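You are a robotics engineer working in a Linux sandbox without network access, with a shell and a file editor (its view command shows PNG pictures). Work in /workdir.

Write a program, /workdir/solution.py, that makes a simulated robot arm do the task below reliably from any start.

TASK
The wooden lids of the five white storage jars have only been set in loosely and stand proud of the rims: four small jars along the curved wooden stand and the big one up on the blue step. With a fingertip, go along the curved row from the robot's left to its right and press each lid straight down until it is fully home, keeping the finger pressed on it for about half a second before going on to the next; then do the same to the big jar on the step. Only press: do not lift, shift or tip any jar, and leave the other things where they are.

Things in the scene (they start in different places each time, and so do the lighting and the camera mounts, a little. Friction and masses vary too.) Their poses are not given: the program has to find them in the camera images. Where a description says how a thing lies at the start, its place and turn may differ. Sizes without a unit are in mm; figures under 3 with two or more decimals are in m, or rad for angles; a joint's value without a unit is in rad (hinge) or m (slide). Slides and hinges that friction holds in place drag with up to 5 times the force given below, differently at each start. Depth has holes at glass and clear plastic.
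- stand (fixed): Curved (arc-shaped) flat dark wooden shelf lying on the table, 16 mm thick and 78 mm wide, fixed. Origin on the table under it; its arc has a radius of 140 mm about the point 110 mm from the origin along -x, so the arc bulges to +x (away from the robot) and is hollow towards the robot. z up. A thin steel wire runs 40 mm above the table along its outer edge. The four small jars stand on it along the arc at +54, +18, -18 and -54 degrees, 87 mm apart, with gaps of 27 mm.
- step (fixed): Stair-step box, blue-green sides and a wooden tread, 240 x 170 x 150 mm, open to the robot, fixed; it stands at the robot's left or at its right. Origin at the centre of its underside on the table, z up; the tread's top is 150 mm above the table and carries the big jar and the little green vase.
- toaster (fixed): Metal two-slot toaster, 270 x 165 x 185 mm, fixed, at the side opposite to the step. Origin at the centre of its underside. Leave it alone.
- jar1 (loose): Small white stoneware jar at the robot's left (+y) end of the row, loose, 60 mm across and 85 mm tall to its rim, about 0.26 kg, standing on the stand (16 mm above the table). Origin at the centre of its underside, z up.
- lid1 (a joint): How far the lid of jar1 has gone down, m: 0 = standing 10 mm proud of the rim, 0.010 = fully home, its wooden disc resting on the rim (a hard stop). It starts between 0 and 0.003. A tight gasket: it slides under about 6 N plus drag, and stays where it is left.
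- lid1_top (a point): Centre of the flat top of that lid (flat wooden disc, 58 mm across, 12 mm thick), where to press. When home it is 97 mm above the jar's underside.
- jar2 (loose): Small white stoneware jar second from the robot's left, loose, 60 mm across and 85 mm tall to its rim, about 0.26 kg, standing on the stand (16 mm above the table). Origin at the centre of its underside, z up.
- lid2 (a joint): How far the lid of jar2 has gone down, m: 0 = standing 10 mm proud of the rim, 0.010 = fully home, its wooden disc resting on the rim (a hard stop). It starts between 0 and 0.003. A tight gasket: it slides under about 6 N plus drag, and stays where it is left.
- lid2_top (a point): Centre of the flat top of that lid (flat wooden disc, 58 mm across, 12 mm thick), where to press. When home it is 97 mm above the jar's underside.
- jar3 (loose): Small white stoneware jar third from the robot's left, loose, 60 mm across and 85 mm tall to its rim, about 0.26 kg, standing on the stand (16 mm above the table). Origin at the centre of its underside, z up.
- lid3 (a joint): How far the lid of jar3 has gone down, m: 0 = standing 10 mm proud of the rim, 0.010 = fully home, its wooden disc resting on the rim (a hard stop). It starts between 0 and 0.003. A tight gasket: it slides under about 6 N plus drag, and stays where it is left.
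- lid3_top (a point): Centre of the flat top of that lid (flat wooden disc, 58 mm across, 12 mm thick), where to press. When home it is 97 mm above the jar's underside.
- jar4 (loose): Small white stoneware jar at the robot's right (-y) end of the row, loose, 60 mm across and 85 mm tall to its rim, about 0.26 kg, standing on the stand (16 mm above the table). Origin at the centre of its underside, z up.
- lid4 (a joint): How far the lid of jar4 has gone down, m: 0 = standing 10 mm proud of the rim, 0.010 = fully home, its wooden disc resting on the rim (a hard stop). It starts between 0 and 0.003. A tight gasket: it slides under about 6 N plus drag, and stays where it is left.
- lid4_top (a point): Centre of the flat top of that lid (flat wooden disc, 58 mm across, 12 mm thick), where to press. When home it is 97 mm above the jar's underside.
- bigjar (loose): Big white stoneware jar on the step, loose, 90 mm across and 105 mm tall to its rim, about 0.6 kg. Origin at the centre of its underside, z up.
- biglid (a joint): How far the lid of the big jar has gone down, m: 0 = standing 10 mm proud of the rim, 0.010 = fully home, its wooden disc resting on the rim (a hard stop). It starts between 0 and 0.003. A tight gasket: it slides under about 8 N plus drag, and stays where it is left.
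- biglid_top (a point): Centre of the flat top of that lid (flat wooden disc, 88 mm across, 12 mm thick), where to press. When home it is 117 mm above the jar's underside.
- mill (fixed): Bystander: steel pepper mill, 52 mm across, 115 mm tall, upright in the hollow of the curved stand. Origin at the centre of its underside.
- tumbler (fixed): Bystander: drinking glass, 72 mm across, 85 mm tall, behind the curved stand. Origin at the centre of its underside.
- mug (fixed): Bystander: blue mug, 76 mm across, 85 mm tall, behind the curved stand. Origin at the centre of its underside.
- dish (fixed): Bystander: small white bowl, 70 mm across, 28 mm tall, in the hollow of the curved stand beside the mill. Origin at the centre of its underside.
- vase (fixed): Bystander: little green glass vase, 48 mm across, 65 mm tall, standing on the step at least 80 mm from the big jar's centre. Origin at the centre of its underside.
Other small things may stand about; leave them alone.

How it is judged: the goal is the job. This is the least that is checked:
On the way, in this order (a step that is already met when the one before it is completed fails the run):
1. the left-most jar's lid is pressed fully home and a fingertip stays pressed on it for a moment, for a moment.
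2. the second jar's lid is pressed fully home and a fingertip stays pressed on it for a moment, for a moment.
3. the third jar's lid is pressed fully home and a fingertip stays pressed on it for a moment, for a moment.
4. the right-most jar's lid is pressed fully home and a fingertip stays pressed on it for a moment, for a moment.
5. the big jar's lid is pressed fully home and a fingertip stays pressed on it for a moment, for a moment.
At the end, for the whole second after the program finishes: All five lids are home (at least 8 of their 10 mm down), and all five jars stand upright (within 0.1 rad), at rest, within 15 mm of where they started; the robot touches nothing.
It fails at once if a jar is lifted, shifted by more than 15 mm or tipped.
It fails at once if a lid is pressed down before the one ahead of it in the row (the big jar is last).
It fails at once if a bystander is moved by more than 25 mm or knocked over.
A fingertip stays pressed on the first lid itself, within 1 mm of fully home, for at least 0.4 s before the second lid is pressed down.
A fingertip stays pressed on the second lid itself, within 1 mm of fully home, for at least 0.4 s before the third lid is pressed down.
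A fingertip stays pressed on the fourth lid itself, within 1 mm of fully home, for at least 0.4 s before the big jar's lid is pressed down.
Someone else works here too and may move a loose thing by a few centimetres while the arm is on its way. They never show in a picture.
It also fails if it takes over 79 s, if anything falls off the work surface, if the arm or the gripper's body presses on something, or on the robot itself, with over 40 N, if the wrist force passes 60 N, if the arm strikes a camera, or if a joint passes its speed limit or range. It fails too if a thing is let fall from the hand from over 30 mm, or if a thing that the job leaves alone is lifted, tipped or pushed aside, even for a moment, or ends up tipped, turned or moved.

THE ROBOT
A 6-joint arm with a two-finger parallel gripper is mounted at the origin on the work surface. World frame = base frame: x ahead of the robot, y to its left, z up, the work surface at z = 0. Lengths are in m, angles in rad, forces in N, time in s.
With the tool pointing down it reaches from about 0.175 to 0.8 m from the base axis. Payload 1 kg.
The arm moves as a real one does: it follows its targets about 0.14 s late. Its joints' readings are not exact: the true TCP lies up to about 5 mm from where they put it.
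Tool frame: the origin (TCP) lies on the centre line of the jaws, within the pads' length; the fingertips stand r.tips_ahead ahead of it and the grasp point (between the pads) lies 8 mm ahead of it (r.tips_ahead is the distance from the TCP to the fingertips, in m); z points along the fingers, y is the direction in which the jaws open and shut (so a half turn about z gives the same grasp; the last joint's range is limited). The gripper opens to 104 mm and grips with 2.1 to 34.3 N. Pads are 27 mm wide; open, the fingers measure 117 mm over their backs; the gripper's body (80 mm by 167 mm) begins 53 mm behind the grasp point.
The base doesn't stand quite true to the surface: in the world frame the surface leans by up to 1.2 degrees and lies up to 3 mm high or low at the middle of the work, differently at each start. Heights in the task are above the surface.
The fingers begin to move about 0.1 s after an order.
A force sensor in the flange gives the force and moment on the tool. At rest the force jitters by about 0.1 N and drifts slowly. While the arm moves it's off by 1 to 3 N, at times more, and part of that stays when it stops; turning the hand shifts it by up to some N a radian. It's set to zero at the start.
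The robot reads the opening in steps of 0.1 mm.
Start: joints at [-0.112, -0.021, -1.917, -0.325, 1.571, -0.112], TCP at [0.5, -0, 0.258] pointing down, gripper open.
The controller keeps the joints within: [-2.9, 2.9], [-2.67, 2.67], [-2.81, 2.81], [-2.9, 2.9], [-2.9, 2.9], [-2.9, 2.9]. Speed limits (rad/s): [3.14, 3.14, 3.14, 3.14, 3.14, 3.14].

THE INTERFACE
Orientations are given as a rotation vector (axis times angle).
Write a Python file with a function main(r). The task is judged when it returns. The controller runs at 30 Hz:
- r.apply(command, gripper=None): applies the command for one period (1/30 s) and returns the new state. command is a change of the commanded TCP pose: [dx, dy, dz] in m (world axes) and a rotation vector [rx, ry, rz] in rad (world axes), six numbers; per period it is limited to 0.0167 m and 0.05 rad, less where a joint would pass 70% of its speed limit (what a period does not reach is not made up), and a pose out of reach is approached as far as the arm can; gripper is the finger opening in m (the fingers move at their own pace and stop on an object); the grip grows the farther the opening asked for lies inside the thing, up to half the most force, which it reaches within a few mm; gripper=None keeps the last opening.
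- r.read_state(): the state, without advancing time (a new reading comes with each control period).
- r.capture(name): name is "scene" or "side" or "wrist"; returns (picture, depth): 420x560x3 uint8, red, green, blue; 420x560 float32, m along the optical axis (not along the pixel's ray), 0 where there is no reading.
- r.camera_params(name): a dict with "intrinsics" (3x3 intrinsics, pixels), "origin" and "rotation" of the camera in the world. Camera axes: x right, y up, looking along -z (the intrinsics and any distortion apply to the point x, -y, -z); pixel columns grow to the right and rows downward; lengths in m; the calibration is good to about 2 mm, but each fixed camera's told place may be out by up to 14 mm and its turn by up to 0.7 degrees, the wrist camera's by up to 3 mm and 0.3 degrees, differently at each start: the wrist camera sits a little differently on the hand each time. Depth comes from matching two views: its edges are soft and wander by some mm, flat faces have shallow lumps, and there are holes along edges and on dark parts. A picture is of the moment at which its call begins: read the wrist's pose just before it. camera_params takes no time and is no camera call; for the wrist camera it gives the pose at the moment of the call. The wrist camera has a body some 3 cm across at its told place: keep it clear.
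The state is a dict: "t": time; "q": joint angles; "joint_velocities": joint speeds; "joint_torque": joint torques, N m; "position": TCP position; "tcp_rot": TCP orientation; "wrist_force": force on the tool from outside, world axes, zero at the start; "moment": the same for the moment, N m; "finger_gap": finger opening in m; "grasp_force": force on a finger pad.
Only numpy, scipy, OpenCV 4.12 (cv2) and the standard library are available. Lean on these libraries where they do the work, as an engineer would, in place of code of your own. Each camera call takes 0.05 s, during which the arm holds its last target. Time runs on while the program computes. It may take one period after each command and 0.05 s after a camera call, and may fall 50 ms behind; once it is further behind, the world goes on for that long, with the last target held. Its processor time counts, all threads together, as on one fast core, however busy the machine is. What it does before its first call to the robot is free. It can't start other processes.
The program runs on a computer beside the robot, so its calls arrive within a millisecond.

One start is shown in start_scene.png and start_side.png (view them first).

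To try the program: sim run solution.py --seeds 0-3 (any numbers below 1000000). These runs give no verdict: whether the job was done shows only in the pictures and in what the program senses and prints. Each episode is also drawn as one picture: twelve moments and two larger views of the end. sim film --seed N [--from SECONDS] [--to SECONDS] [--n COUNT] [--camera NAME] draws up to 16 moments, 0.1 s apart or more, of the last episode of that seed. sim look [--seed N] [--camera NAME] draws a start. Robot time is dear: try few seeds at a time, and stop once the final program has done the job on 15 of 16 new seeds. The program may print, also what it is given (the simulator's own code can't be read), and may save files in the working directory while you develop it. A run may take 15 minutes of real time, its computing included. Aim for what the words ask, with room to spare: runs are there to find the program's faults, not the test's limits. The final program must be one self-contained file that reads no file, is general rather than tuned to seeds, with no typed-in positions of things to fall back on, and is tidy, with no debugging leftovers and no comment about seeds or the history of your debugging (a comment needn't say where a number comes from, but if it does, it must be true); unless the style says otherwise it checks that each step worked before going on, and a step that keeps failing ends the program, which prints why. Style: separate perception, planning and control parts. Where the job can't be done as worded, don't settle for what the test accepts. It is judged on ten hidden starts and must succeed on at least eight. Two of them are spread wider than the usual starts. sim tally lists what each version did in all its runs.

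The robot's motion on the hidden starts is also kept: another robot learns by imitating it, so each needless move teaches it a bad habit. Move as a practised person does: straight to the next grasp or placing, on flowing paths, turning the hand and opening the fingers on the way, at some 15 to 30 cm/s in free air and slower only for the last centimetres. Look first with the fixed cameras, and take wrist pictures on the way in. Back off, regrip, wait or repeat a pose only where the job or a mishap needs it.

View /workdir/start_scene.png

View /workdir/start_side.png

```bash
cd /workdir; ls -la; sim --help; sim run --help; sim look --help; sim film --help; nproc; python3 -c "import matplotlib"
```

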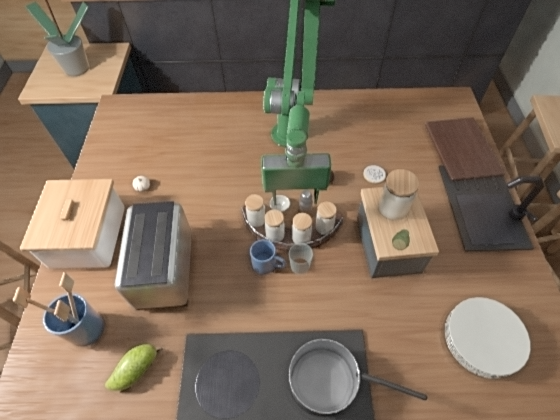

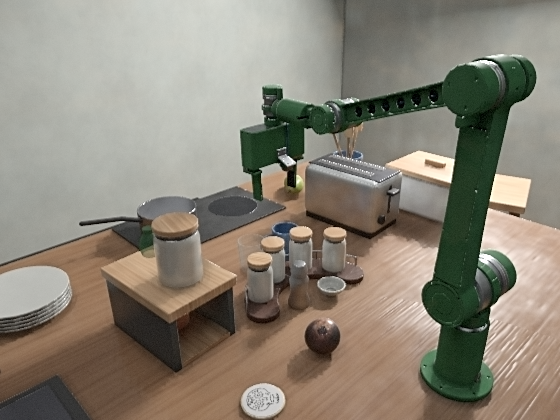

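```text
total 648
drwxr-xr-x  3 agent agent   4096 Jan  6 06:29 .
drwxr-xr-x 23 root  root    4096 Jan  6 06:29 ..
drwxr-xr-x  2 agent agent   4096 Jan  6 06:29 pics
-rw-r--r--  1 agent agent 317641 Jan  1  1970 start_scene.png
-rw-r--r--  1 agent agent 331317 Jan  1  1970 start_side.png
usage: sim [-h] {run,look,film,tally} ...

positional arguments:
  {run,look,film,tally}

options:
  -h, --help            show this help message and exit
usage: sim run [-h] [--seeds SEEDS] [--film] program

positional arguments:
  program

options:
  -h, --help     show this help message and exit
  --seeds SEEDS
  --film
usage: sim look [-h] [--seed SEED] [--camera CAMERA]

options:
  -h, --help       show this help message and exit
  --seed SEED
  --camera CAMERA
usage: sim film [-h] [--seed SEED] [--from START] [--to STOP] [--n N]
                [--camera CAMERA]

options:
  -h, --help       show this help message and exit
  --seed SEED
  --from START
  --to STOP
  --n N
  --camera CAMERA
4
Traceback (most recent call last):
  File "<string>", line 1, in <module>
    import matplotlib
ModuleNotFoundError: No module named 'matplotlib'
```

```bash
cd /workdir; mkdir -p data; cat > grab.py <<'E'
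import numpy as np, pickle, time, os
def main(r):
    d={}
    print(r.tips_ahead, [a for a in dir(r) if not a.startswith('_')])
    d['s']=r.read_state(); print(d['s'])
    for n in ('scene','side','wrist'):
        p=r.camera_params(n); d[n]=(p,)+tuple(r.capture(n)); print(n,p)
    k=len(os.listdir('data'))
    pickle.dump(d,open('data/g%d.pkl'%time.time_ns(),'wb'))
E
sim run grab.py --seeds 0-5; ls data pics
```

```text
seed 0: ran (1.45 s)
  peaks (forces smoothed over 0.04 s; joint_speed as a share of its limit): {'wrist_N': 0.01, 'joint_speed': 0.0}
  printed:
    0.019 ['PlanningError', 'apply', 'camera_params', 'capture', 'read_state', 'tips_ahead']
    {'t': 0.0, 'q': array([-0.10966599, -0.02056396, -1.92027076, -0.32024609,  1.57255056,
           -0.11184018]), 'joint_velocities': array([ 0.00033989, -0.00052861, -0.00050201, -0.00040506, -0.00125264,
            0.000137  ]), 'joint_torque': array([-1.20552588e-01, -1.04369495e+01,  9.10882144e+00, -1.80222379e+00,
           -2.85116664e-02,  2.17095213e-03]), 'position': array([0.49799011, 0.00160415, 0.25483519]), 'tcp_rot': array([-3.1388619 , -0.0034003 ,  0.01321063]), 'wrist_force': array([0., 0., 0.]), 'moment': array([-4.19650224e-05, -5.90461272e-04,  3.57176164e-04]), 'grasp_force': 0.0, 'finger_gap': 0.1037}
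    scene {'intrinsics': array([[398.16244149,   0.        , 285.55479681],
           [  0.        , 398.16244149, 214.88559733],
           [  0.        ,   0.        ,   1.        ]]), 'origin': array([ 1.13924214, -0.02775195,  1.14372565]), 'rotation': array([0.4863713 , 0.45431008, 1.52718   ])}
    side {'intrinsics': array([[475.59014545,   0.        , 284.61039004],
           [  0.        , 475.59014545, 213.80698375],
           [  0.        ,   0.        ,   1.        ]]), 'origin': array([-0.25356766,  0.69139583,  0.66071917]), 'rotation': array([ 0.53954798, -1.27615306, -2.02372008])}
    wrist {'intrinsics': array([[398.52912229,   0.        , 280.59230274],
           [  0.        , 398.52912229, 205.95468695],
           [  0.        ,   0.        ,   1.        ]]), 'origin': array([ 0.56557246, -0.01924184,  0.38186782]), 'rotation': array([-0.20413545,  0.20602383, -1.55810425])}
seed 1: ran (1.45 s)
  peaks (forces smoothed over 0.04 s; joint_speed as a share of its limit): {'wrist_N': 0.26, 'joint_speed': 0.0}
  printed:
    0.019 ['PlanningError', 'apply', 'camera_params', 'capture', 'read_state', 'tips_ahead']
    {'t': 0.0, 'q': array([-0.11169352, -0.01917685, -1.92031801, -0.32012881,  1.56964936,
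           -0.11184597]), 'joint_velocities': array([-0.00026316, -0.00149593,  0.00274477, -0.0095936 ,  0.00040538,
            0.00078751]), 'joint_torque': array([-2.01387229e-03, -8.25362930e+00,  9.15699176e+00, -1.82108455e+00,
            6.07677388e-03,  5.22512501e-03]), 'position': array([4.97959716e-01, 5.27759983e-05, 2.54106301e-01]), 'tcp_rot': array([ 3.14155081e+00,  2.48671048e-04, -1.61480403e-02]), 'wrist_force': array([0., 0., 0.]), 'moment': array([0.00684378, 0.00456226, 0.00257881]), 'grasp_force': 0.0, 'finger_gap': 0.1037}
    scene {'intrinsics': array([[398.16244149,   0.        , 285.55479681],
           [  0.        , 398.16244149, 214.88559733],
           [  0.        ,   0.        ,   1.        ]]), 'origin': array([ 1.16312945, -0.03290274,  1.08421165]), 'rotation': array([0.50478718, 0.47320068, 1.47917728])}
    side {'intrinsics': array([[475.59014545,   0.        , 284.61039004],
           [  0.        , 475.59014545, 213.80698375],
           [  0.        ,   0.        ,   1.        ]]), 'origin': array([-0.24288958,  0.7129374 ,  0.67657763]), 'rotation': array([ 0.53858906, -1.27620364, -2.05447912])}
    wrist {'intrinsics': array([[398.52912229,   0.        , 280.59230274],
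           [  0.        , 398.52912229, 205.95468695],
           [  0.        ,   0.        ,   1.        ]]), 'origin': array([ 0.56576028, -0.02058699,  0.38116122]), 'rotation': array([-0.20738444,  0.20540045, -1.56031737])}
seed 2: ran (1.45 s)
  peaks (forces smoothed over 0.04 s; joint_speed as a share of its limit): {'wrist_N': 0.01, 'joint_speed': 0.0}
  printed:
    0.019 ['PlanningError', 'apply', 'camera_params', 'capture', 'read_state', 'tips_ahead']
    {'t': 0.0, 'q': array([-0.10964022, -0.02056382, -1.91655065, -0.32009969,  1.57256567,
           -0.11183309]), 'joint_velocities': array([-0.00014379, -0.00070764,  0.00054294,  0.0003101 ,  0.00112023,
           -0.00083896]), 'joint_torque': array([-1.49760427e-01, -1.04988591e+01,  1.01413787e+01, -1.84578740e+00,
           -3.10563146e-02, -4.06474752e-03]), 'position': array([0.49908864, 0.00149889, 0.25668161]), 'tcp_rot': array([-3.13926041, -0.00343493,  0.00763486]), 'wrist_force': array([0., 0., 0.]), 'moment': array([-0.00010506,  0.00099425,  0.00074976]), 'grasp_force': 0.0, 'finger_gap': 0.1037}
    scene {'intrinsics': array([[398.16244149,   0.        , 285.55479681],
           [  0.        , 398.16244149, 214.88559733],
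           [  0.        ,   0.        ,   1.        ]]), 'origin': array([ 1.15163187, -0.01796064,  1.12098196]), 'rotation': array([0.47372887, 0.46549346, 1.53122177])}
    side {'intrinsics': array([[475.59014545,   0.        , 284.61039004],
           [  0.        , 475.59014545, 213.80698375],
           [  0.        ,   0.        ,   1.        ]]), 'origin': array([-0.25794217,  0.7114653 ,  0.69534938]), 'rotation': array([ 0.55675791, -1.26751844, -2.04605766])}
    wrist {'intrinsics': array([[398.52912229,   0.        , 280.59230274],
           [  0.        , 398.52912229, 205.95468695],
           [  0.        ,   0.        ,   1.        ]]), 'origin': array([ 0.56622281, -0.01929934,  0.38397619]), 'rotation': array([-0.20163535,  0.20291654, -1.55839591])}
seed 3: ran (1.45 s)
  peaks (forces smoothed over 0.04 s; joint_speed as a share of its limit): {'wrist_N': 0.26, 'joint_speed': 0.0}
  printed:
    0.019 ['PlanningError', 'apply', 'camera_params', 'capture', 'read_state', 'tips_ahead']
    {'t': 0.0, 'q': array([-0.10971043, -0.0191689 , -1.92029818, -0.32016738,  1.57239009,
           -0.11185938]), 'joint_velocities': array([-0.00064464, -0.00109338,  0.00390155, -0.00981408, -0.00067957,
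           -0.00060624]), 'joint_torque': array([-2.92181774e-02, -8.58137655e+00,  9.04130209e+00, -1.79382716e+00,
           -1.58620258e-03, -7.49236994e-04]), 'position': array([0.49802831, 0.00154766, 0.25411854]), 'tcp_rot': array([-3.13884433, -0.0033599 ,  0.01557989]), 'wrist_force': array([0., 0., 0.]), 'moment': array([-0.00538773,  0.00084387,  0.0041072 ]), 'grasp_force': 0.0, 'finger_gap': 0.1037}
    scene {'intrinsics': array([[398.16244149,   0.        , 285.55479681],
           [  0.        , 398.16244149, 214.88559733],
           [  0.        ,   0.        ,   1.        ]]), 'origin': array([ 1.13504279, -0.02253511,  1.13171962]), 'rotation': array([0.45279783, 0.45490263, 1.52200889])}
    side {'intrinsics': array([[475.59014545,   0.        , 284.61039004],
           [  0.        , 475.59014545, 213.80698375],
           [  0.        ,   0.        ,   1.        ]]), 'origin': array([-0.28727855,  0.72650146,  0.64099205]), 'rotation': array([ 0.5666091 , -1.34357871, -2.01634919])}
    wrist {'intrinsics': array([[398.52912229,   0.        , 280.59230274],
           [  0.        , 398.52912229, 205.95468695],
           [  0.        ,   0.        ,   1.        ]]), 'origin': array([ 0.56582519, -0.01930325,  0.38114089]), 'rotation': array([-0.20511821,  0.20697729, -1.55803405])}
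seed 4: ran (1.45 s)
  peaks (forces smoothed over 0.04 s; joint_speed as a share of its limit): {'wrist_N': 0.02, 'joint_speed': 0.0}
  printed:
    0.019 ['PlanningError', 'apply', 'camera_params', 'capture', 'read_state', 'tips_ahead']
    {'t': 0.0, 'q': array([-0.11388388, -0.02056486, -1.91655195, -0.32007978,  1.56922891,
           -0.11185924]), 'joint_velocities': array([-5.32816265e-05, -7.70418474e-05,  1.25458203e-04, -2.55023999e-04,
            3.40587244e-04,  2.96806541e-04]), 'joint_torque': array([ 2.26507149e-02, -1.03654881e+01,  1.01835274e+01, -1.85272113e+00,
           -3.55437377e-03, -2.91838794e-03]), 'position': array([ 0.49901552, -0.00123787,  0.25667824]), 'tcp_rot': array([ 3.14059843, -0.00317299, -0.00825193]), 'wrist_force': array([0., 0., 0.]), 'moment': array([ 0.00095574, -0.00178755,  0.00836488]), 'grasp_force': 0.0, 'finger_gap': 0.1037}
    scene {'intrinsics': array([[398.16244149,   0.        , 285.55479681],
           [  0.        , 398.16244149, 214.88559733],
           [  0.        ,   0.        ,   1.        ]]), 'origin': array([1.16734861, 0.01057987, 1.12257481]), 'rotation': array([0.49504256, 0.505699  , 1.50211177])}
    side {'intrinsics': array([[475.59014545,   0.        , 284.61039004],
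           [  0.        , 475.59014545, 213.80698375],
           [  0.        ,   0.        ,   1.        ]]), 'origin': array([-0.23068012,  0.6847232 ,  0.68907503]), 'rotation': array([ 0.50838802, -1.26535044, -2.05463986])}
    wrist {'intrinsics': array([[398.52912229,   0.        , 280.59230274],
           [  0.        , 398.52912229, 205.95468695],
           [  0.        ,   0.        ,   1.        ]]), 'origin': array([ 0.56611413, -0.02189902,  0.38401721]), 'rotation': array([-0.20423601,  0.20118344, -1.56296702])}
seed 5: ran (1.45 s)
  peaks (forces smoothed over 0.04 s; joint_speed as a share of its limit): {'wrist_N': 0.01, 'joint_speed': 0.0}
  printed:
    0.019 ['PlanningError', 'apply', 'camera_params', 'capture', 'read_state', 'tips_ahead']
    {'t': 0.0, 'q': array([-0.10962064, -0.02056449, -1.92027394, -0.32024355,  1.5725812 ,
           -0.1118203 ]), 'joint_velocities': array([-1.34700948e-04,  4.45071490e-04, -1.15372270e-03, -7.87778594e-04,
           -7.08224372e-04, -8.27429534e-05]), 'joint_torque': array([-1.96052341e-01, -1.04559788e+01,  9.10185623e+00, -1.80143079e+00,
           -3.93648810e-02,  2.44102987e-03]), 'position': array([0.4979892 , 0.00163258, 0.25483346]), 'tcp_rot': array([-3.13883109, -0.00344004,  0.01321343]), 'wrist_force': array([0., 0., 0.]), 'moment': array([-0.00805028, -0.00283137, -0.0006868 ]), 'grasp_force': 0.0, 'finger_gap': 0.1037}
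    scene {'intrinsics': array([[398.16244149,   0.        , 285.55479681],
           [  0.        , 398.16244149, 214.88559733],
           [  0.        ,   0.        ,   1.        ]]), 'origin': array([ 1.14939961, -0.04147079,  1.12247146]), 'rotation': array([0.48787295, 0.4550375 , 1.5393661 ])}
    side {'intrinsics': array([[475.59014545,   0.        , 284.61039004],
           [  0.        , 475.59014545, 213.80698375],
           [  0.        ,   0.        ,   1.        ]]), 'origin': array([-0.27512103,  0.69640921,  0.68688244]), 'rotation': array([ 0.58990761, -1.28201675, -2.05854324])}
    wrist {'intrinsics': array([[398.52912229,   0.        , 280.59230274],
           [  0.        , 398.52912229, 205.95468695],
           [  0.        ,   0.        ,   1.        ]]), 'origin': array([ 0.56557193, -0.01921493,  0.38186614]), 'rotation': array([-0.20411601,  0.2060482 , -1.55807709])}
6 run
data:
g1799217020693845855.pkl
g1799217020809510692.pkl
g1799217020810347742.pkl
g1799217020953305790.pkl
g1799217033587723912.pkl
g1799217033651896722.pkl

pics:
```

```bash
cd /workdir; cat > view.py <<'E'
import numpy as np, pickle, glob, cv2
from scipy.spatial.transform import Rotation as R
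def cloud(p,d):
    K=p['intrinsics']; v,u=np.mgrid[:420,:560]
    c=np.stack([(u-K[0,2])/K[0,0]*d,-(v-K[1,2])/K[1,1]*d,-d],-1)
    return c@R.from_rotvec(p['rotation']).as_matrix().T+p['origin']
if __name__=='__main__':
  fs=sorted(glob.glob('data/g*'))
  for part in (0,1):
    rows=[]
    for f in fs[part*3:part*3+3]:
        d=pickle.load(open(f,'rb'))
        rows.append(np.hstack([d[n][1][...,::-1] for n in('scene','side','wrist')]))
    cv2.imwrite('pics/a%d.png'%part,np.vstack(rows))
  rows=[]
  for f in fs[:3]:
    d=pickle.load(open(f,'rb')); row=[]
    for n in('scene','side','wrist'):
        z=cloud(d[n][0],d[n][2])[...,2]
        im=cv2.applyColorMap(np.clip((z+.02)/.32*255,0,255).astype('u1'),cv2.COLORMAP_TURBO); im[d[n][2]==0]=0; row.append(im)
    rows.append(np.hstack(row))
  cv2.imwrite('pics/d.png',np.vstack(rows))
E
python3 view.py
```

View /workdir/pics/a0.png

View /workdir/pics/a1.png

View /workdir/pics/d.png

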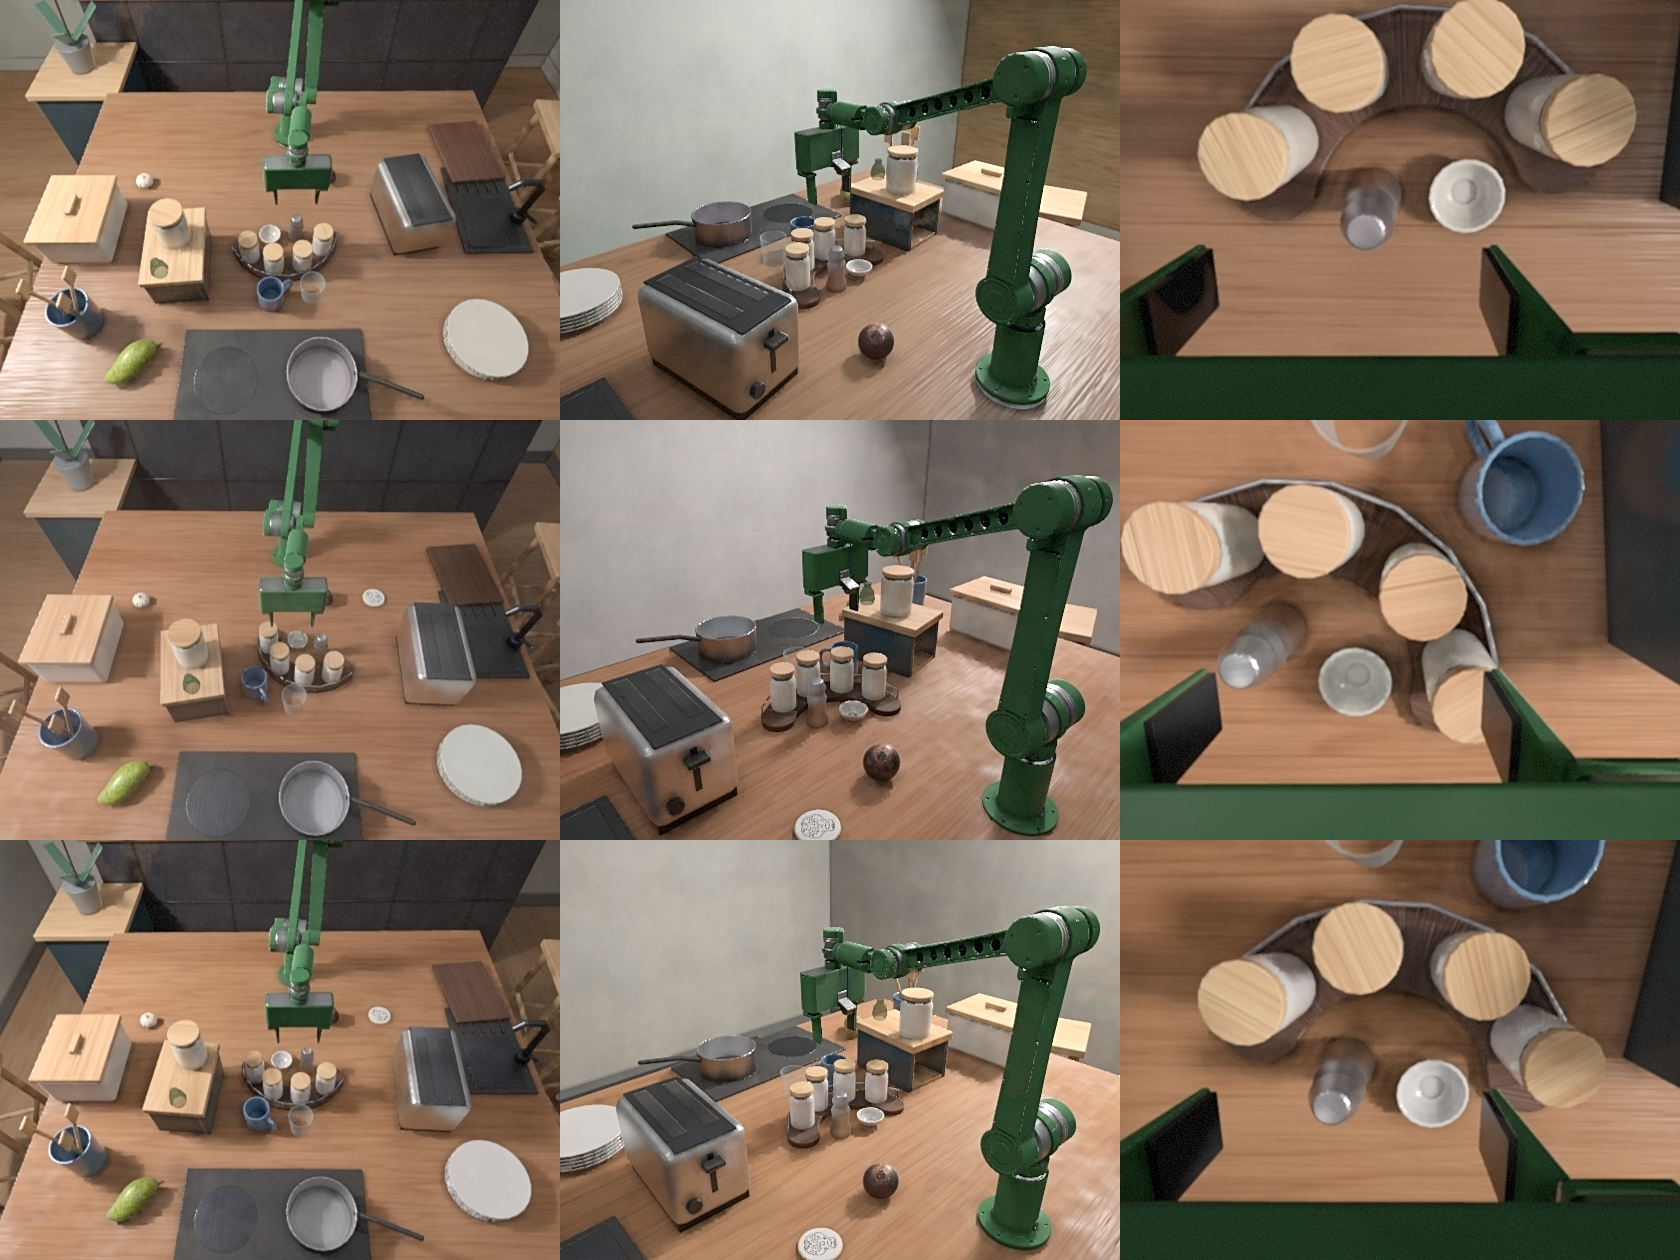

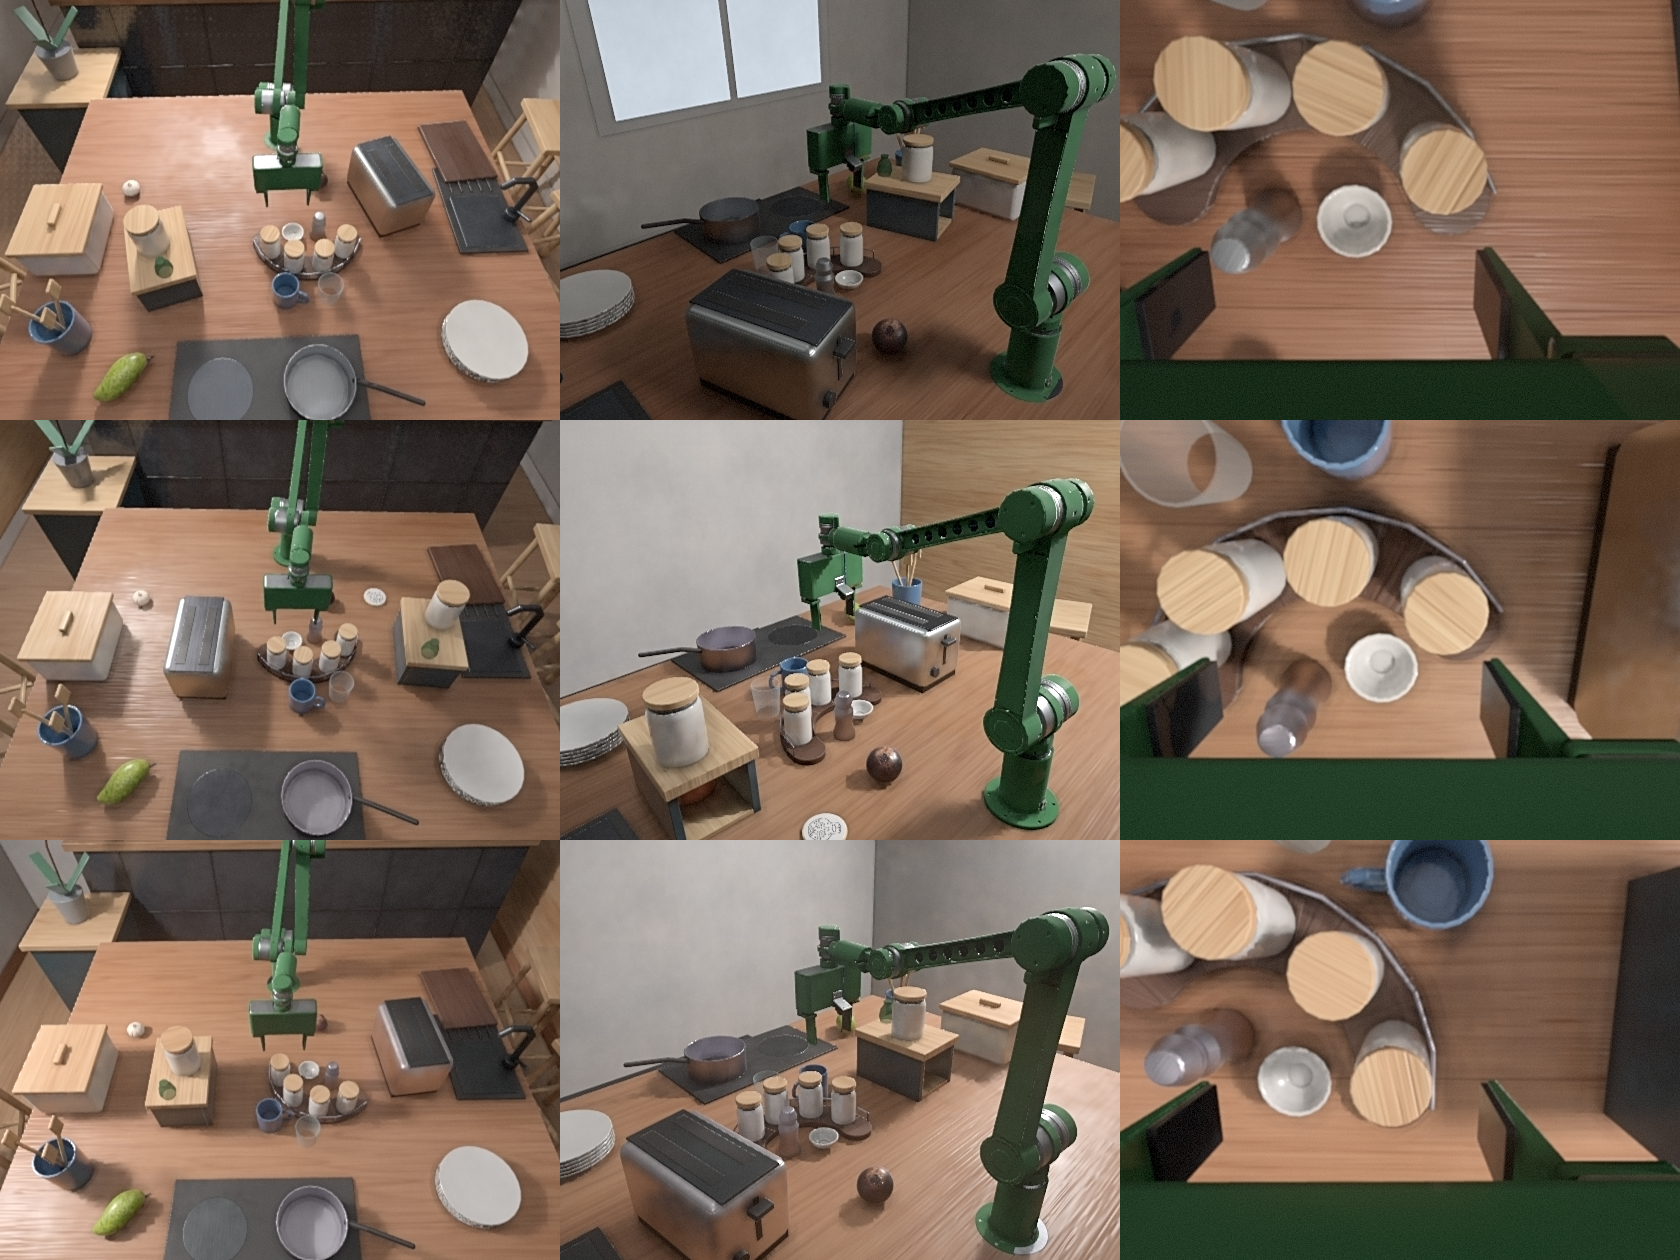

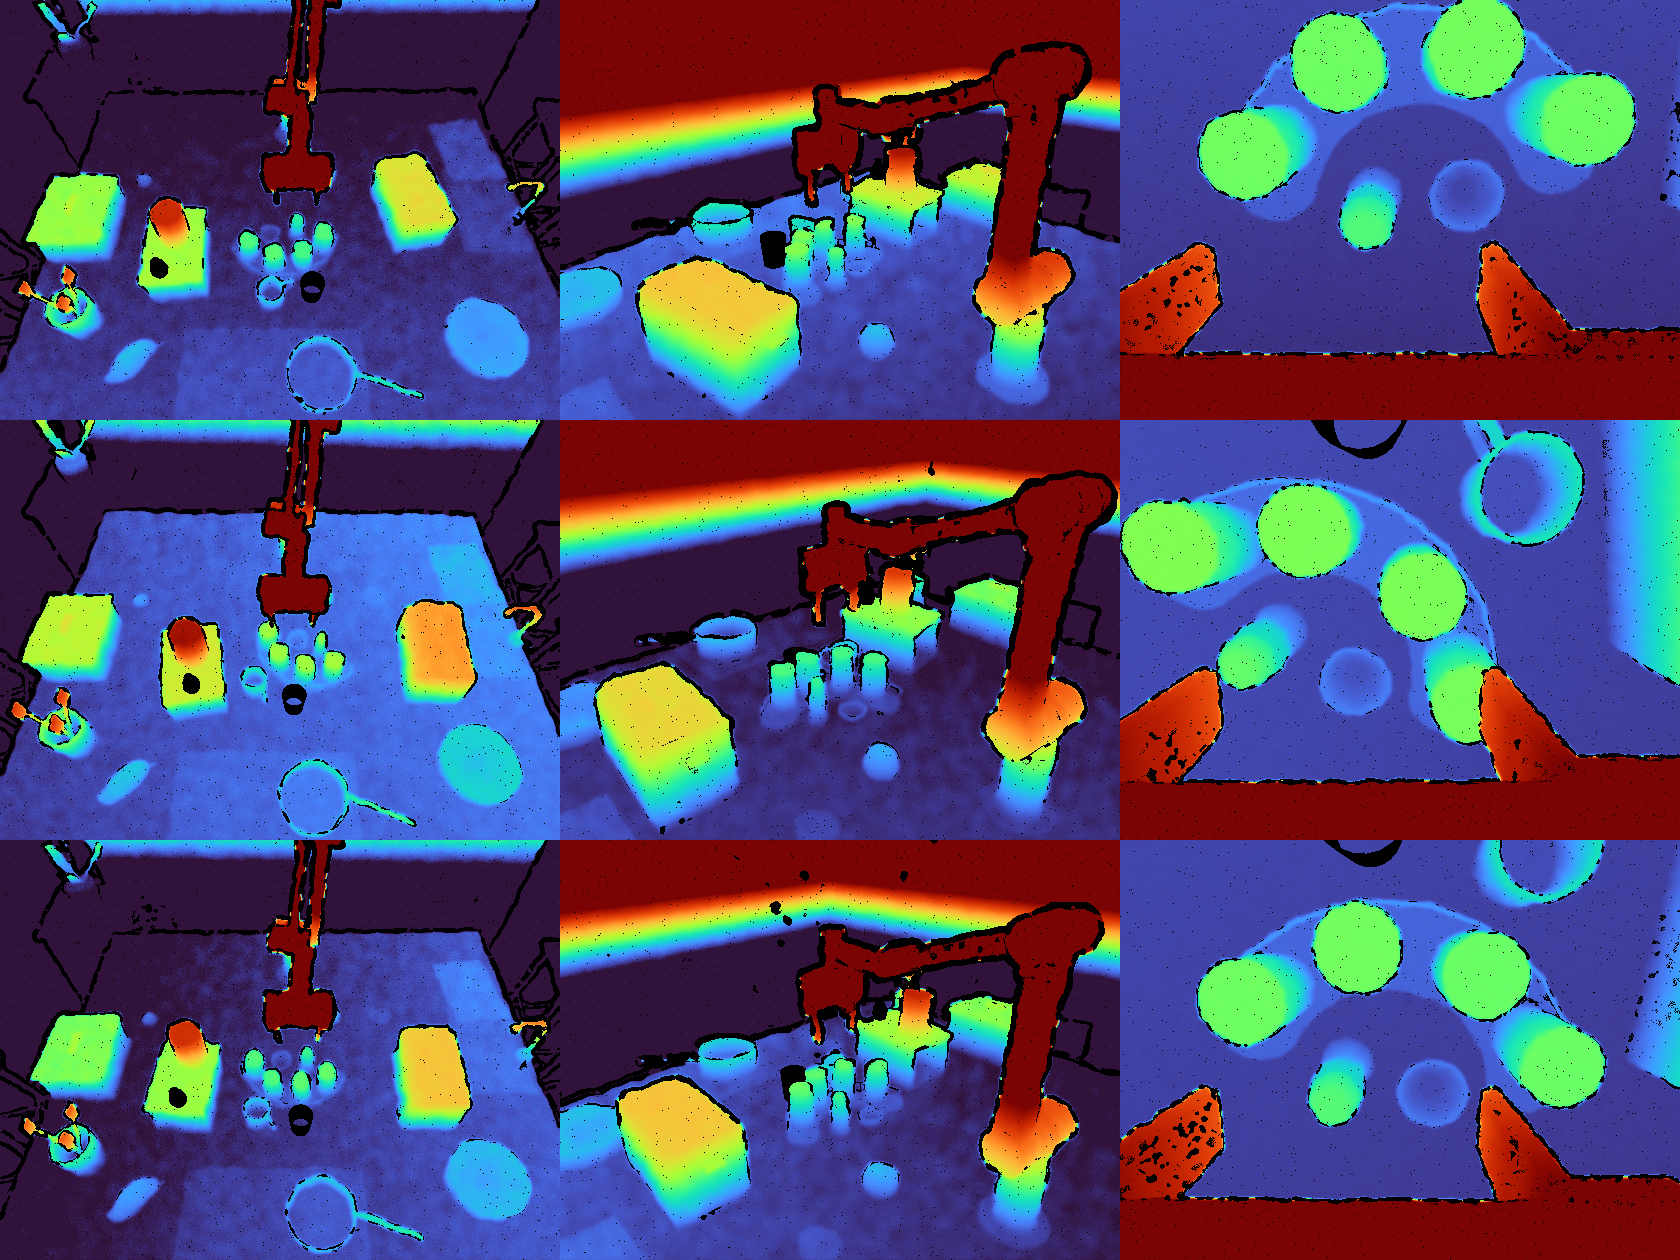

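```bash
cd /workdir; cat > perc.py <<'E'
"""Press home the lids of four small jars, left to right, and then the big jar's.

Perception finds the lids as wooden discs at a known height, planning makes arcs
from lid to lid that keep the hand clear of tall things, and control follows the
arcs and presses each lid by feel until it meets its stop.
"""
from dataclasses import dataclass
from itertools import permutations

import cv2
import numpy as np
from scipy.interpolate import BPoly
from scipy.spatial.transform import Rotation

cv2.setNumThreads(1)

DT = 1 / 30
UP = np.array([0.0, 0.0, 1.0])


class Failure(Exception):
    """A step could not be done; the message says why."""


@dataclass(frozen=True)
class LidKind:
    radius: float
    home_height: float      # of the top above the table when fully home
    force_limit: float      # above the most that its gasket can drag


SMALL = LidKind(radius=0.029, home_height=0.113, force_limit=42.0)
BIG = LidKind(radius=0.044, home_height=0.267, force_limit=52.0)
PROUD_MIN, PROUD_MAX = 0.007, 0.010
ROW_RADIUS = 0.140
ROW_ANGLES = np.radians([54, 18, -18, -54])


@dataclass
class Lid:
    name: str
    kind: LidKind
    top: np.ndarray         # centre of the flat top, world frame


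# ---------------------------------------------------------------- perception

REACH = np.array([[0.10, -0.75], [0.85, 0.75]])     # corners of the area searched


class View:
    """One camera picture as world points and a mask of wood-coloured pixels."""

    def __init__(self, r, camera, stride=1):
        params = r.camera_params(camera)
        picture, depth = r.capture(camera)
        picture = np.ascontiguousarray(picture[::stride, ::stride])
        depth = depth[::stride, ::stride]
        self.origin = np.asarray(params["origin"])
        intrinsics = np.diag([1 / stride, 1 / stride, 1]) @ params["intrinsics"]
        axes = Rotation.from_rotvec(params["rotation"]).as_matrix() * [1, -1, -1]
        self.projection = intrinsics @ axes.T
        rows, cols = np.indices(depth.shape, dtype=np.float32)
        scaled = cv2.merge([cols * depth, rows * depth, depth])
        self.points = cv2.transform(scaled, np.c_[np.linalg.inv(self.projection), self.origin])
        self.valid = depth > 0
        hsv = cv2.cvtColor(picture, cv2.COLOR_RGB2HSV)
        self.wood = cv2.inRange(hsv, (5, 40, 40), (30, 255, 255)) > 0

    def table_plane(self):
        """Coefficients (a, b, c) of the work surface z = a x + b y + c."""
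        points = self.points[::4, ::4][self.valid[::4, ::4]]
        points = points[within_reach(points) & (np.abs(points[:, 2]) < 0.06)]
        design = np.c_[points[:, :2], np.ones(len(points))]
        plane = np.array([0, 0, np.median(points[:, 2])])
        for band in (0.02, 0.012, 0.008, 0.005, 0.004):
            near = np.abs(points[:, 2] - design @ plane) < band
            plane = np.linalg.lstsq(design[near], points[near, 2], rcond=None)[0]
        return plane

    def heights(self, plane):
        return self.points @ np.float32([-plane[0], -plane[1], 1]) - np.float32(plane[2])


def within_reach(points):
    return np.all((points[..., :2] > REACH[0]) & (points[..., :2] < REACH[1]), axis=-1)


class DiscMap:
    """How well a wooden disc lying in a given plane fits at each place of an area.

    Each cell of the plane is wood (+1), seen to be something else or empty (-1), or
    hidden (0). A lid is wood inside its radius and no wood in a ring around it, so a
    lid that is partly hidden still peaks at its centre. A perfect fit scores 1.
    """

    def __init__(self, view, plane, band, radius, area, cell):
        self.corner, self.cell, self.radius = area[0], cell, radius
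        above = view.heights(plane)
        labels = np.where((above > -band) & view.wood, np.float32(1), np.float32(-1))
        labels[~view.valid | (above > band)] = 0
        x, y = self.corner
        cell_to_ray = np.array([[cell, 0, x], [0, cell, y], np.array(plane) @ [[cell, 0, x], [0, cell, y], [0, 0, 1]]])
        cell_to_ray[:, 2] -= view.origin
        size = tuple(int(n) for n in (area[1] - area[0]) / cell)
        grid = cv2.warpPerspective(labels, view.projection @ cell_to_ray, size,
                                   flags=cv2.INTER_LINEAR | cv2.WARP_INVERSE_MAP)
        half = int(np.ceil(1.4 * radius / cell))
        distance = np.hypot(*np.mgrid[-half:half + 1, -half:half + 1]) * cell
        disc = np.float32(distance <= radius)
        ring = np.float32((distance > radius) & (distance <= 1.4 * radius))
        inside = cv2.filter2D(grid, -1, disc / disc.sum(), borderType=cv2.BORDER_CONSTANT)
        around = cv2.filter2D(np.maximum(grid, 0), -1, ring / ring.sum(), borderType=cv2.BORDER_CONSTANT)
        self.score = inside - 1.5 * around

    def peaks(self, least):
        """Centres of the discs that score at least `least`, best first."""
        score, found = self.score.copy(), []
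        while True:
            _, best, _, where = cv2.minMaxLoc(score)
            if best < least:
                return found
            found.append(self.corner + self.cell * np.array(where))
            cv2.circle(score, where, int(1.7 * self.radius / self.cell), -1, cv2.FILLED)

    def at(self, xy):
        col, row = np.round((xy - self.corner) / self.cell).astype(int)
        rows, cols = self.score.shape
        return float(self.score[row, col]) if 0 <= row < rows and 0 <= col < cols else 0.0
E
cat > t1.py <<'E'
from perc import *
import pickle,glob,time
class F:
    def __init__(s,d): s.d=d
    def camera_params(s,n): return s.d[n][0]
    def capture(s,n): return s.d[n][1:]
np.set_printoptions(precision=4,suppress=True)
for f in sorted(glob.glob('data/g*')):
    r=F(pickle.load(open(f,'rb')));print(f)
    for n in('scene','side','wrist'):
        t=time.time();v=View(r,n,2 if n=='wrist' else 1);pl=v.table_plane();h=v.heights(pl);print(' ',n,pl)
        for k in (SMALL,BIG):
            m=DiscMap(v,pl+[0,0,k.home_height+.0085],.006 if n=='wrist' else .01,k.radius,REACH,.003)
            for p in m.peaks(.2):
                s=v.valid&(np.linalg.norm(v.points[...,:2]-p,axis=-1)<.018)&(h>k.home_height-.02)&(h<k.home_height+.04)
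                hsv=cv2.cvtColor(r.capture(n)[0],cv2.COLOR_RGB2HSV)[::(2 if n=='wrist' else 1),::(2 if n=='wrist' else 1)]
                print('     ',k.radius,p,'%.2f h %.4f sd %.4f'%(m.at(p),np.median(h[s]),h[s].std()),np.median(hsv[s],0))
        print('   t',time.time()-t)
E
python3 t1.py
```

```text
data/g1799217020693845855.pkl
  scene [ 0.0229  0.0022 -0.0223]
      0.029 [ 0.553 -0.135] 0.72 h 0.1211 sd 0.0024 [ 16.   89.5 175.5]
      0.029 [ 0.595 -0.063] 0.69 h 0.1231 sd 0.0022 [ 16.  81. 232.]
      0.029 [0.526 0.09 ] 0.67 h 0.1217 sd 0.0017 [ 16.  81. 229.]
      0.029 [0.586 0.027] 0.49 h 0.1171 sd 0.0020 [ 16.  80. 230.]
      0.044 [ 0.562 -0.339] 0.77 h 0.2764 sd 0.0015 [ 16.  83. 249.]
   t 0.600578784942627
  side [ 0.0227 -0.0058 -0.0044]
      0.029 [0.517 0.102] 0.60 h 0.1164 sd 0.0100 [ 16.  71. 142.]
      0.029 [ 0.541 -0.12 ] 0.57 h 0.1106 sd 0.0092 [ 16.  75. 129.]
      0.029 [0.568 0.042] 0.49 h 0.1164 sd 0.0040 [ 15.   92.5 138.5]
      0.029 [ 0.58  -0.048] 0.36 h 0.1084 sd 0.0083 [ 15.   73.5 138.5]
      0.029 [ 0.469 -0.588] 0.23 h 0.1265 sd 0.0179 [ 17.  63. 143.]
      0.044 [ 0.532 -0.315] 0.67 h 0.2654 sd 0.0090 [ 16.   64.  144.5]
   t 0.4817695617675781
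  wrist [ 0.0252  0.0026 -0.014 ]
      0.029 [ 0.553 -0.138] 0.89 h 0.1215 sd 0.0007 [ 16.  87. 169.]
      0.029 [0.529 0.084] 0.87 h 0.1222 sd 0.0007 [ 16.  83. 215.]
      0.029 [ 0.595 -0.066] 0.85 h 0.1223 sd 0.0007 [ 16.  83. 219.]
      0.029 [0.586 0.021] 0.80 h 0.1204 sd 0.0007 [ 16.  84. 216.]
   t 0.3073899745941162
data/g1799217020809510692.pkl
  scene [-0.0094  0.0202  0.0217]
      0.029 [ 0.511 -0.033] 0.66 h 0.1224 sd 0.0024 [ 14.  84. 190.]
      0.029 [0.541 0.135] 0.63 h 0.1223 sd 0.0022 [ 14.  74. 206.]
      0.029 [0.547 0.051] 0.58 h 0.1213 sd 0.0020 [ 14.  76. 207.]
      0.029 [ 0.43 -0.06] 0.52 h 0.1209 sd 0.0064 [ 14.  77. 202.]
      0.044 [ 0.55 -0.27] 0.77 h 0.2750 sd 0.0019 [ 14.  89. 214.]
   t 0.415172815322876
  side [-0.007   0.015  -0.0089]
      0.029 [ 0.427 -0.054] 0.80 h 0.1168 sd 0.0099 [ 13.  71. 169.]
      0.029 [0.529 0.141] 0.72 h 0.1151 sd 0.0095 [ 14.  75. 140.]
      0.029 [0.544 0.063] 0.70 h 0.1121 sd 0.0082 [ 14.  76. 135.]
      0.029 [ 0.502 -0.018] 0.65 h 0.1157 sd 0.0096 [ 13.  80. 142.]
      0.029 [ 0.367 -0.57 ] 0.38 h 0.1227 sd 0.0165 [ 13.  48. 139.]
      0.029 [ 0.466 -0.579] 0.31 h 0.1225 sd 0.0161 [ 13.  64. 137.]
      0.029 [0.382 0.399] 0.29 h 0.1242 sd 0.0174 [ 10.  70. 142.]
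      0.029 [ 0.535 -0.585] 0.26 h 0.1220 sd 0.0187 [ 13.   65.5 142. ]
      0.029 [0.385 0.498] 0.24 h 0.1251 sd 0.0172 [ 11. 111. 113.]
      0.044 [ 0.535 -0.252] 0.52 h 0.2650 sd 0.0081 [ 14.   69.  138.5]
   t 0.5347878932952881
  wrist [0.006  0.0096 0.0001]
      0.029 [0.547 0.126] 0.89 h 0.1230 sd 0.0007 [ 14.  81. 228.]
      0.029 [0.559 0.042] 0.85 h 0.1220 sd 0.0007 [ 14.  82. 230.]
      0.029 [ 0.517 -0.033] 0.83 h 0.1226 sd 0.0007 [ 14.  90. 218.]
      0.029 [ 0.439 -0.069] 0.57 h 0.1221 sd 0.0024 [ 14.  84. 226.]
   t 0.31177234649658203
data/g1799217020810347742.pkl
  scene [ 0.0038  0.0247 -0.0076]
      0.029 [ 0.478 -0.114] 0.66 h 0.1210 sd 0.0025 [ 16.   90.  173.5]
      0.029 [0.523 0.105] 0.58 h 0.1214 sd 0.0020 [ 16.  80. 222.]
      0.029 [0.556 0.03 ] 0.54 h 0.1205 sd 0.0024 [ 15.  82. 223.]
      0.029 [ 0.544 -0.054] 0.44 h 0.1188 sd 0.0026 [ 15.  90. 204.]
      0.044 [ 0.499 -0.291] 0.76 h 0.2745 sd 0.0016 [ 15.  81. 242.]
   t 0.3912851810455322
  side [ 0.0127  0.0188 -0.0111]
      0.029 [0.568 0.033] 0.73 h 0.1133 sd 0.0087 [ 15.  84. 166.]
      0.029 [0.535 0.111] 0.66 h 0.1177 sd 0.0077 [ 16.  81. 229.]
      0.029 [ 0.553 -0.054] 0.57 h 0.1148 sd 0.0098 [ 15.  85. 180.]
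      0.029 [ 0.49  -0.111] 0.55 h 0.1167 sd 0.0092 [ 15.  86. 171.]
      0.029 [ 0.547 -0.576] 0.33 h 0.1265 sd 0.0176 [ 14.  61. 168.]
      0.029 [ 0.439 -0.573] 0.25 h 0.1244 sd 0.0174 [ 14.  49. 162.]
      0.029 [0.439 0.471] 0.24 h 0.1260 sd 0.0172 [ 12. 104. 121.]
      0.029 [0.436 0.363] 0.21 h 0.1205 sd 0.0172 [ 12.  71. 157.]
      0.029 [ 0.373 -0.573] 0.20 h 0.1256 sd 0.0179 [ 14.  51. 168.]
      0.044 [ 0.505 -0.282] 0.63 h 0.2777 sd 0.0074 [ 17.  70. 255.]
   t 0.49292707443237305
  wrist [ 0.011   0.0058 -0.0049]
      0.029 [ 0.481 -0.132] 0.83 h 0.1206 sd 0.0007 [ 16.  93. 169.]
      0.029 [0.526 0.087] 0.81 h 0.1200 sd 0.0007 [ 16.  86. 213.]
      0.029 [ 0.544 -0.075] 0.79 h 0.1194 sd 0.0006 [ 15.  94. 195.]
      0.029 [0.562 0.009] 0.77 h 0.1213 sd 0.0007 [ 16.  86. 216.]
   t 0.30078577995300293
data/g1799217020953305790.pkl
  scene [-0.0163  0.0054  0.004 ]
      0.029 [0.58  0.021] 0.61 h 0.1213 sd 0.0022 [ 16.  78. 229.]
      0.029 [0.532 0.174] 0.60 h 0.1205 sd 0.0020 [ 16.   79.5 220. ]
      0.029 [ 0.526 -0.051] 0.55 h 0.1199 sd 0.0020 [ 15.  81. 228.]
      0.029 [0.583 0.108] 0.37 h 0.1192 sd 0.0032 [ 16.  75. 230.]
      0.044 [ 0.571 -0.363] 0.70 h 0.2743 sd 0.0018 [ 15.  79. 232.]
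   t 0.3781397342681885
  side [-0.0211 -0.0035  0.0031]
      0.029 [0.514 0.18 ] 0.73 h 0.1179 sd 0.0074 [ 16.  89. 131.]
      0.029 [0.562 0.108] 0.70 h 0.1231 sd 0.0062 [ 16.  86. 139.]
      0.029 [ 0.502 -0.042] 0.66 h 0.1129 sd 0.0086 [ 16.  83. 130.]
      0.029 [0.562 0.024] 0.57 h 0.1149 sd 0.0096 [ 16.  82. 136.]
      0.029 [ 0.364 -0.576] 0.37 h 0.1216 sd 0.0176 [13. 61. 90.]
      0.029 [ 0.526 -0.579] 0.35 h 0.1282 sd 0.0156 [15. 84. 67.]
      0.029 [ 0.418 -0.579] 0.25 h 0.1237 sd 0.0177 [14. 86. 82.]
      0.044 [ 0.541 -0.348] 0.69 h 0.2651 sd 0.0090 [ 16.  83. 125.]
   t 0.4737260341644287
  wrist [-0.0113 -0.0048  0.0051]
      0.029 [0.574 0.105] 0.87 h 0.1224 sd 0.0008 [ 16.  88. 194.]
      0.029 [0.571 0.018] 0.84 h 0.1229 sd 0.0008 [ 15.  90. 194.]
      0.029 [ 0.52  -0.051] 0.77 h 0.1205 sd 0.0007 [ 15.  92. 194.]
      0.029 [0.529 0.174] 0.26 h 0.1209 sd 0.0006 [ 16.  91. 187.]
   t 0.30980873107910156
data/g1799217033587723912.pkl
  scene [-0.0062  0.0125  0.0091]
      0.029 [0.535 0.027] 0.70 h 0.1195 sd 0.0026 [ 16.  76. 208.]
      0.029 [0.514 0.108] 0.54 h 0.1226 sd 0.0043 [ 16.  75. 209.]
      0.029 [ 0.505 -0.048] 0.53 h 0.1182 sd 0.0049 [ 15.  78. 205.]
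      0.029 [0.451 0.162] 0.43 h 0.1175 sd 0.0020 [ 16.  78. 207.]
      0.044 [0.421 0.435] 0.82 h 0.2747 sd 0.0020 [ 15.  86. 190.]
   t 0.42345619201660156
  side [ 0.0075  0.0215 -0.0018]
      0.029 [0.496 0.129] 0.73 h 0.1173 sd 0.0055 [ 16.  74. 194.]
      0.029 [0.433 0.186] 0.64 h 0.1185 sd 0.0094 [ 16.  74. 210.]
      0.029 [ 0.481 -0.03 ] 0.61 h 0.1122 sd 0.0088 [ 16.  72. 163.]
      0.029 [0.514 0.045] 0.61 h 0.1131 sd 0.0087 [ 16.   72.  198.5]
      0.029 [ 0.379 -0.588] 0.32 h 0.1342 sd 0.0144 [ 15.  77. 156.]
      0.029 [ 0.532 -0.192] 0.27 h 0.1249 sd 0.0175 [ 11.  77. 112.]
      0.044 [0.4   0.453] 0.81 h 0.2734 sd 0.0013 [ 16.  76. 203.]
   t 0.43633008003234863
  wrist [ 0.0059  0.0115 -0.0033]
      0.029 [ 0.505 -0.048] 0.85 h 0.1208 sd 0.0007 [ 16.  84. 222.]
      0.029 [0.52  0.111] 0.84 h 0.1212 sd 0.0007 [ 16.  81. 220.]
      0.029 [0.538 0.03 ] 0.74 h 0.1196 sd 0.0007 [ 16.  82. 222.]
      0.029 [0.454 0.165] 0.36 h 0.1197 sd 0.0024 [ 16.  82. 218.]
   t 0.31354284286499023
data/g1799217033651896722.pkl
  scene [-0.0178 -0.0021  0.0253]
      0.029 [0.535 0.024] 0.76 h 0.1249 sd 0.0021 [ 15.  84. 206.]
      0.029 [0.577 0.105] 0.58 h 0.1205 sd 0.0017 [ 15.  83. 205.]
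      0.029 [ 0.457 -0.015] 0.58 h 0.1219 sd 0.0020 [ 14.  89. 199.]
      0.029 [0.559 0.189] 0.54 h 0.1201 sd 0.0026 [ 15.  80. 207.]
      0.044 [ 0.493 -0.285] 0.80 h 0.2764 sd 0.0022 [ 14.  95. 216.]
   t 0.4393002986907959
  side [-0.0148  0.0012 -0.0025]
      0.029 [0.574 0.114] 0.78 h 0.1157 sd 0.0090 [ 14.   80.  171.5]
      0.029 [0.532 0.033] 0.73 h 0.1167 sd 0.0099 [ 14.   80.  145.5]
      0.029 [0.553 0.195] 0.72 h 0.1152 sd 0.0087 [ 14.  78. 148.]
      0.029 [ 0.457 -0.003] 0.63 h 0.1156 sd 0.0085 [ 14.   80.5 153.5]
      0.029 [ 0.529 -0.576] 0.40 h 0.1237 sd 0.0176 [ 14.  71. 129.]
      0.029 [ 0.358 -0.576] 0.36 h 0.1229 sd 0.0174 [ 14.  63. 131.]
      0.029 [ 0.418 -0.234] 0.28 h 0.1280 sd 0.0187 [ 13.  73. 111.]
      0.029 [ 0.406 -0.57 ] 0.20 h 0.1226 sd 0.0164 [ 14.  65. 131.]
      0.044 [ 0.478 -0.267] 0.74 h 0.2673 sd 0.0095 [ 14.   76.5 135. ]
   t 0.5770490169525146
  wrist [-0.0068 -0.0077  0.0057]
      0.029 [ 0.469 -0.015] 0.85 h 0.1214 sd 0.0007 [ 14.  88. 220.]
      0.029 [0.583 0.099] 0.81 h 0.1198 sd 0.0007 [ 15.  87. 218.]
      0.029 [0.544 0.024] 0.79 h 0.1214 sd 0.0007 [ 15.  86. 224.]
   t 0.3379557132720947
```

```bash
cd /workdir; cat > t2.py <<'E'
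from perc import *
import pickle,glob,time
class F:
    def __init__(s,d): s.d=d
    def camera_params(s,n): return s.d[n][0]
    def capture(s,n): return s.d[n][1:]
r=F(pickle.load(open(sorted(glob.glob('data/g*'))[0],'rb')))
for i in range(3):
  for n,st,area,c in(('scene',1,REACH,.003),('wrist',2,np.array([[.45,0],[.61,.16]]),.001)):
    t=[time.process_time()];v=View(r,n,st);t.append(time.process_time());pl=v.table_plane();t.append(time.process_time())
    m=DiscMap(v,pl+[0,0,.1215],.006,.029,area,c);t.append(time.process_time());m.peaks(.3);t.append(time.process_time());print(n,np.diff(t).round(4))
E
python3 t2.py; OMP_NUM_THREADS=1 OPENBLAS_NUM_THREADS=1 python3 t2.py
```

```text
scene [0.0164 0.0048 0.13   0.0005]
wrist [0.0032 0.0033 0.0313 0.0002]
scene [0.0069 0.0045 0.1269 0.0005]
wrist [0.0031 0.0025 0.0297 0.0002]
scene [0.0076 0.0043 0.1277 0.0006]
wrist [0.0031 0.0024 0.0302 0.0002]
scene [0.0661 0.0029 0.1015 0.0004]
wrist [0.002  0.0015 0.0231 0.0002]
scene [0.0241 0.0027 0.1012 0.0004]
wrist [0.0021 0.0015 0.0246 0.0002]
scene [0.0058 0.0026 0.0969 0.0004]
wrist [0.0027 0.0021 0.0243 0.0002]
```

```bash
cd /workdir; cat >> t2.py <<'E'
import cProfile,pstats
v=View(r,'scene');pl=v.table_plane()
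cProfile.run("for i in range(10): DiscMap(v,pl+[0,0,.1215],.006,.029,REACH,.003)","/tmp/p");pstats.Stats('/tmp/p').sort_stats('tottime').print_stats(6)
E
python3 t2.py | tail -14
```

```text
         353 function calls in 1.289 seconds

   Ordered by: internal time
   List reduced from 23 to 6 due to restriction <6>

   ncalls  tottime  percall  cumtime  percall filename:lineno(function)
       20    1.231    0.062    1.231    0.062 {filter2D}
       10    0.024    0.002    0.024    0.002 {warpPerspective}
       10    0.022    0.002    1.288    0.129 /workdir/perc.py:97(__init__)
       10    0.009    0.001    0.009    0.001 /workdir/perc.py:81(heights)
       20    0.001    0.000    0.001    0.000 {method 'reduce' of 'numpy.ufunc' objects}
```

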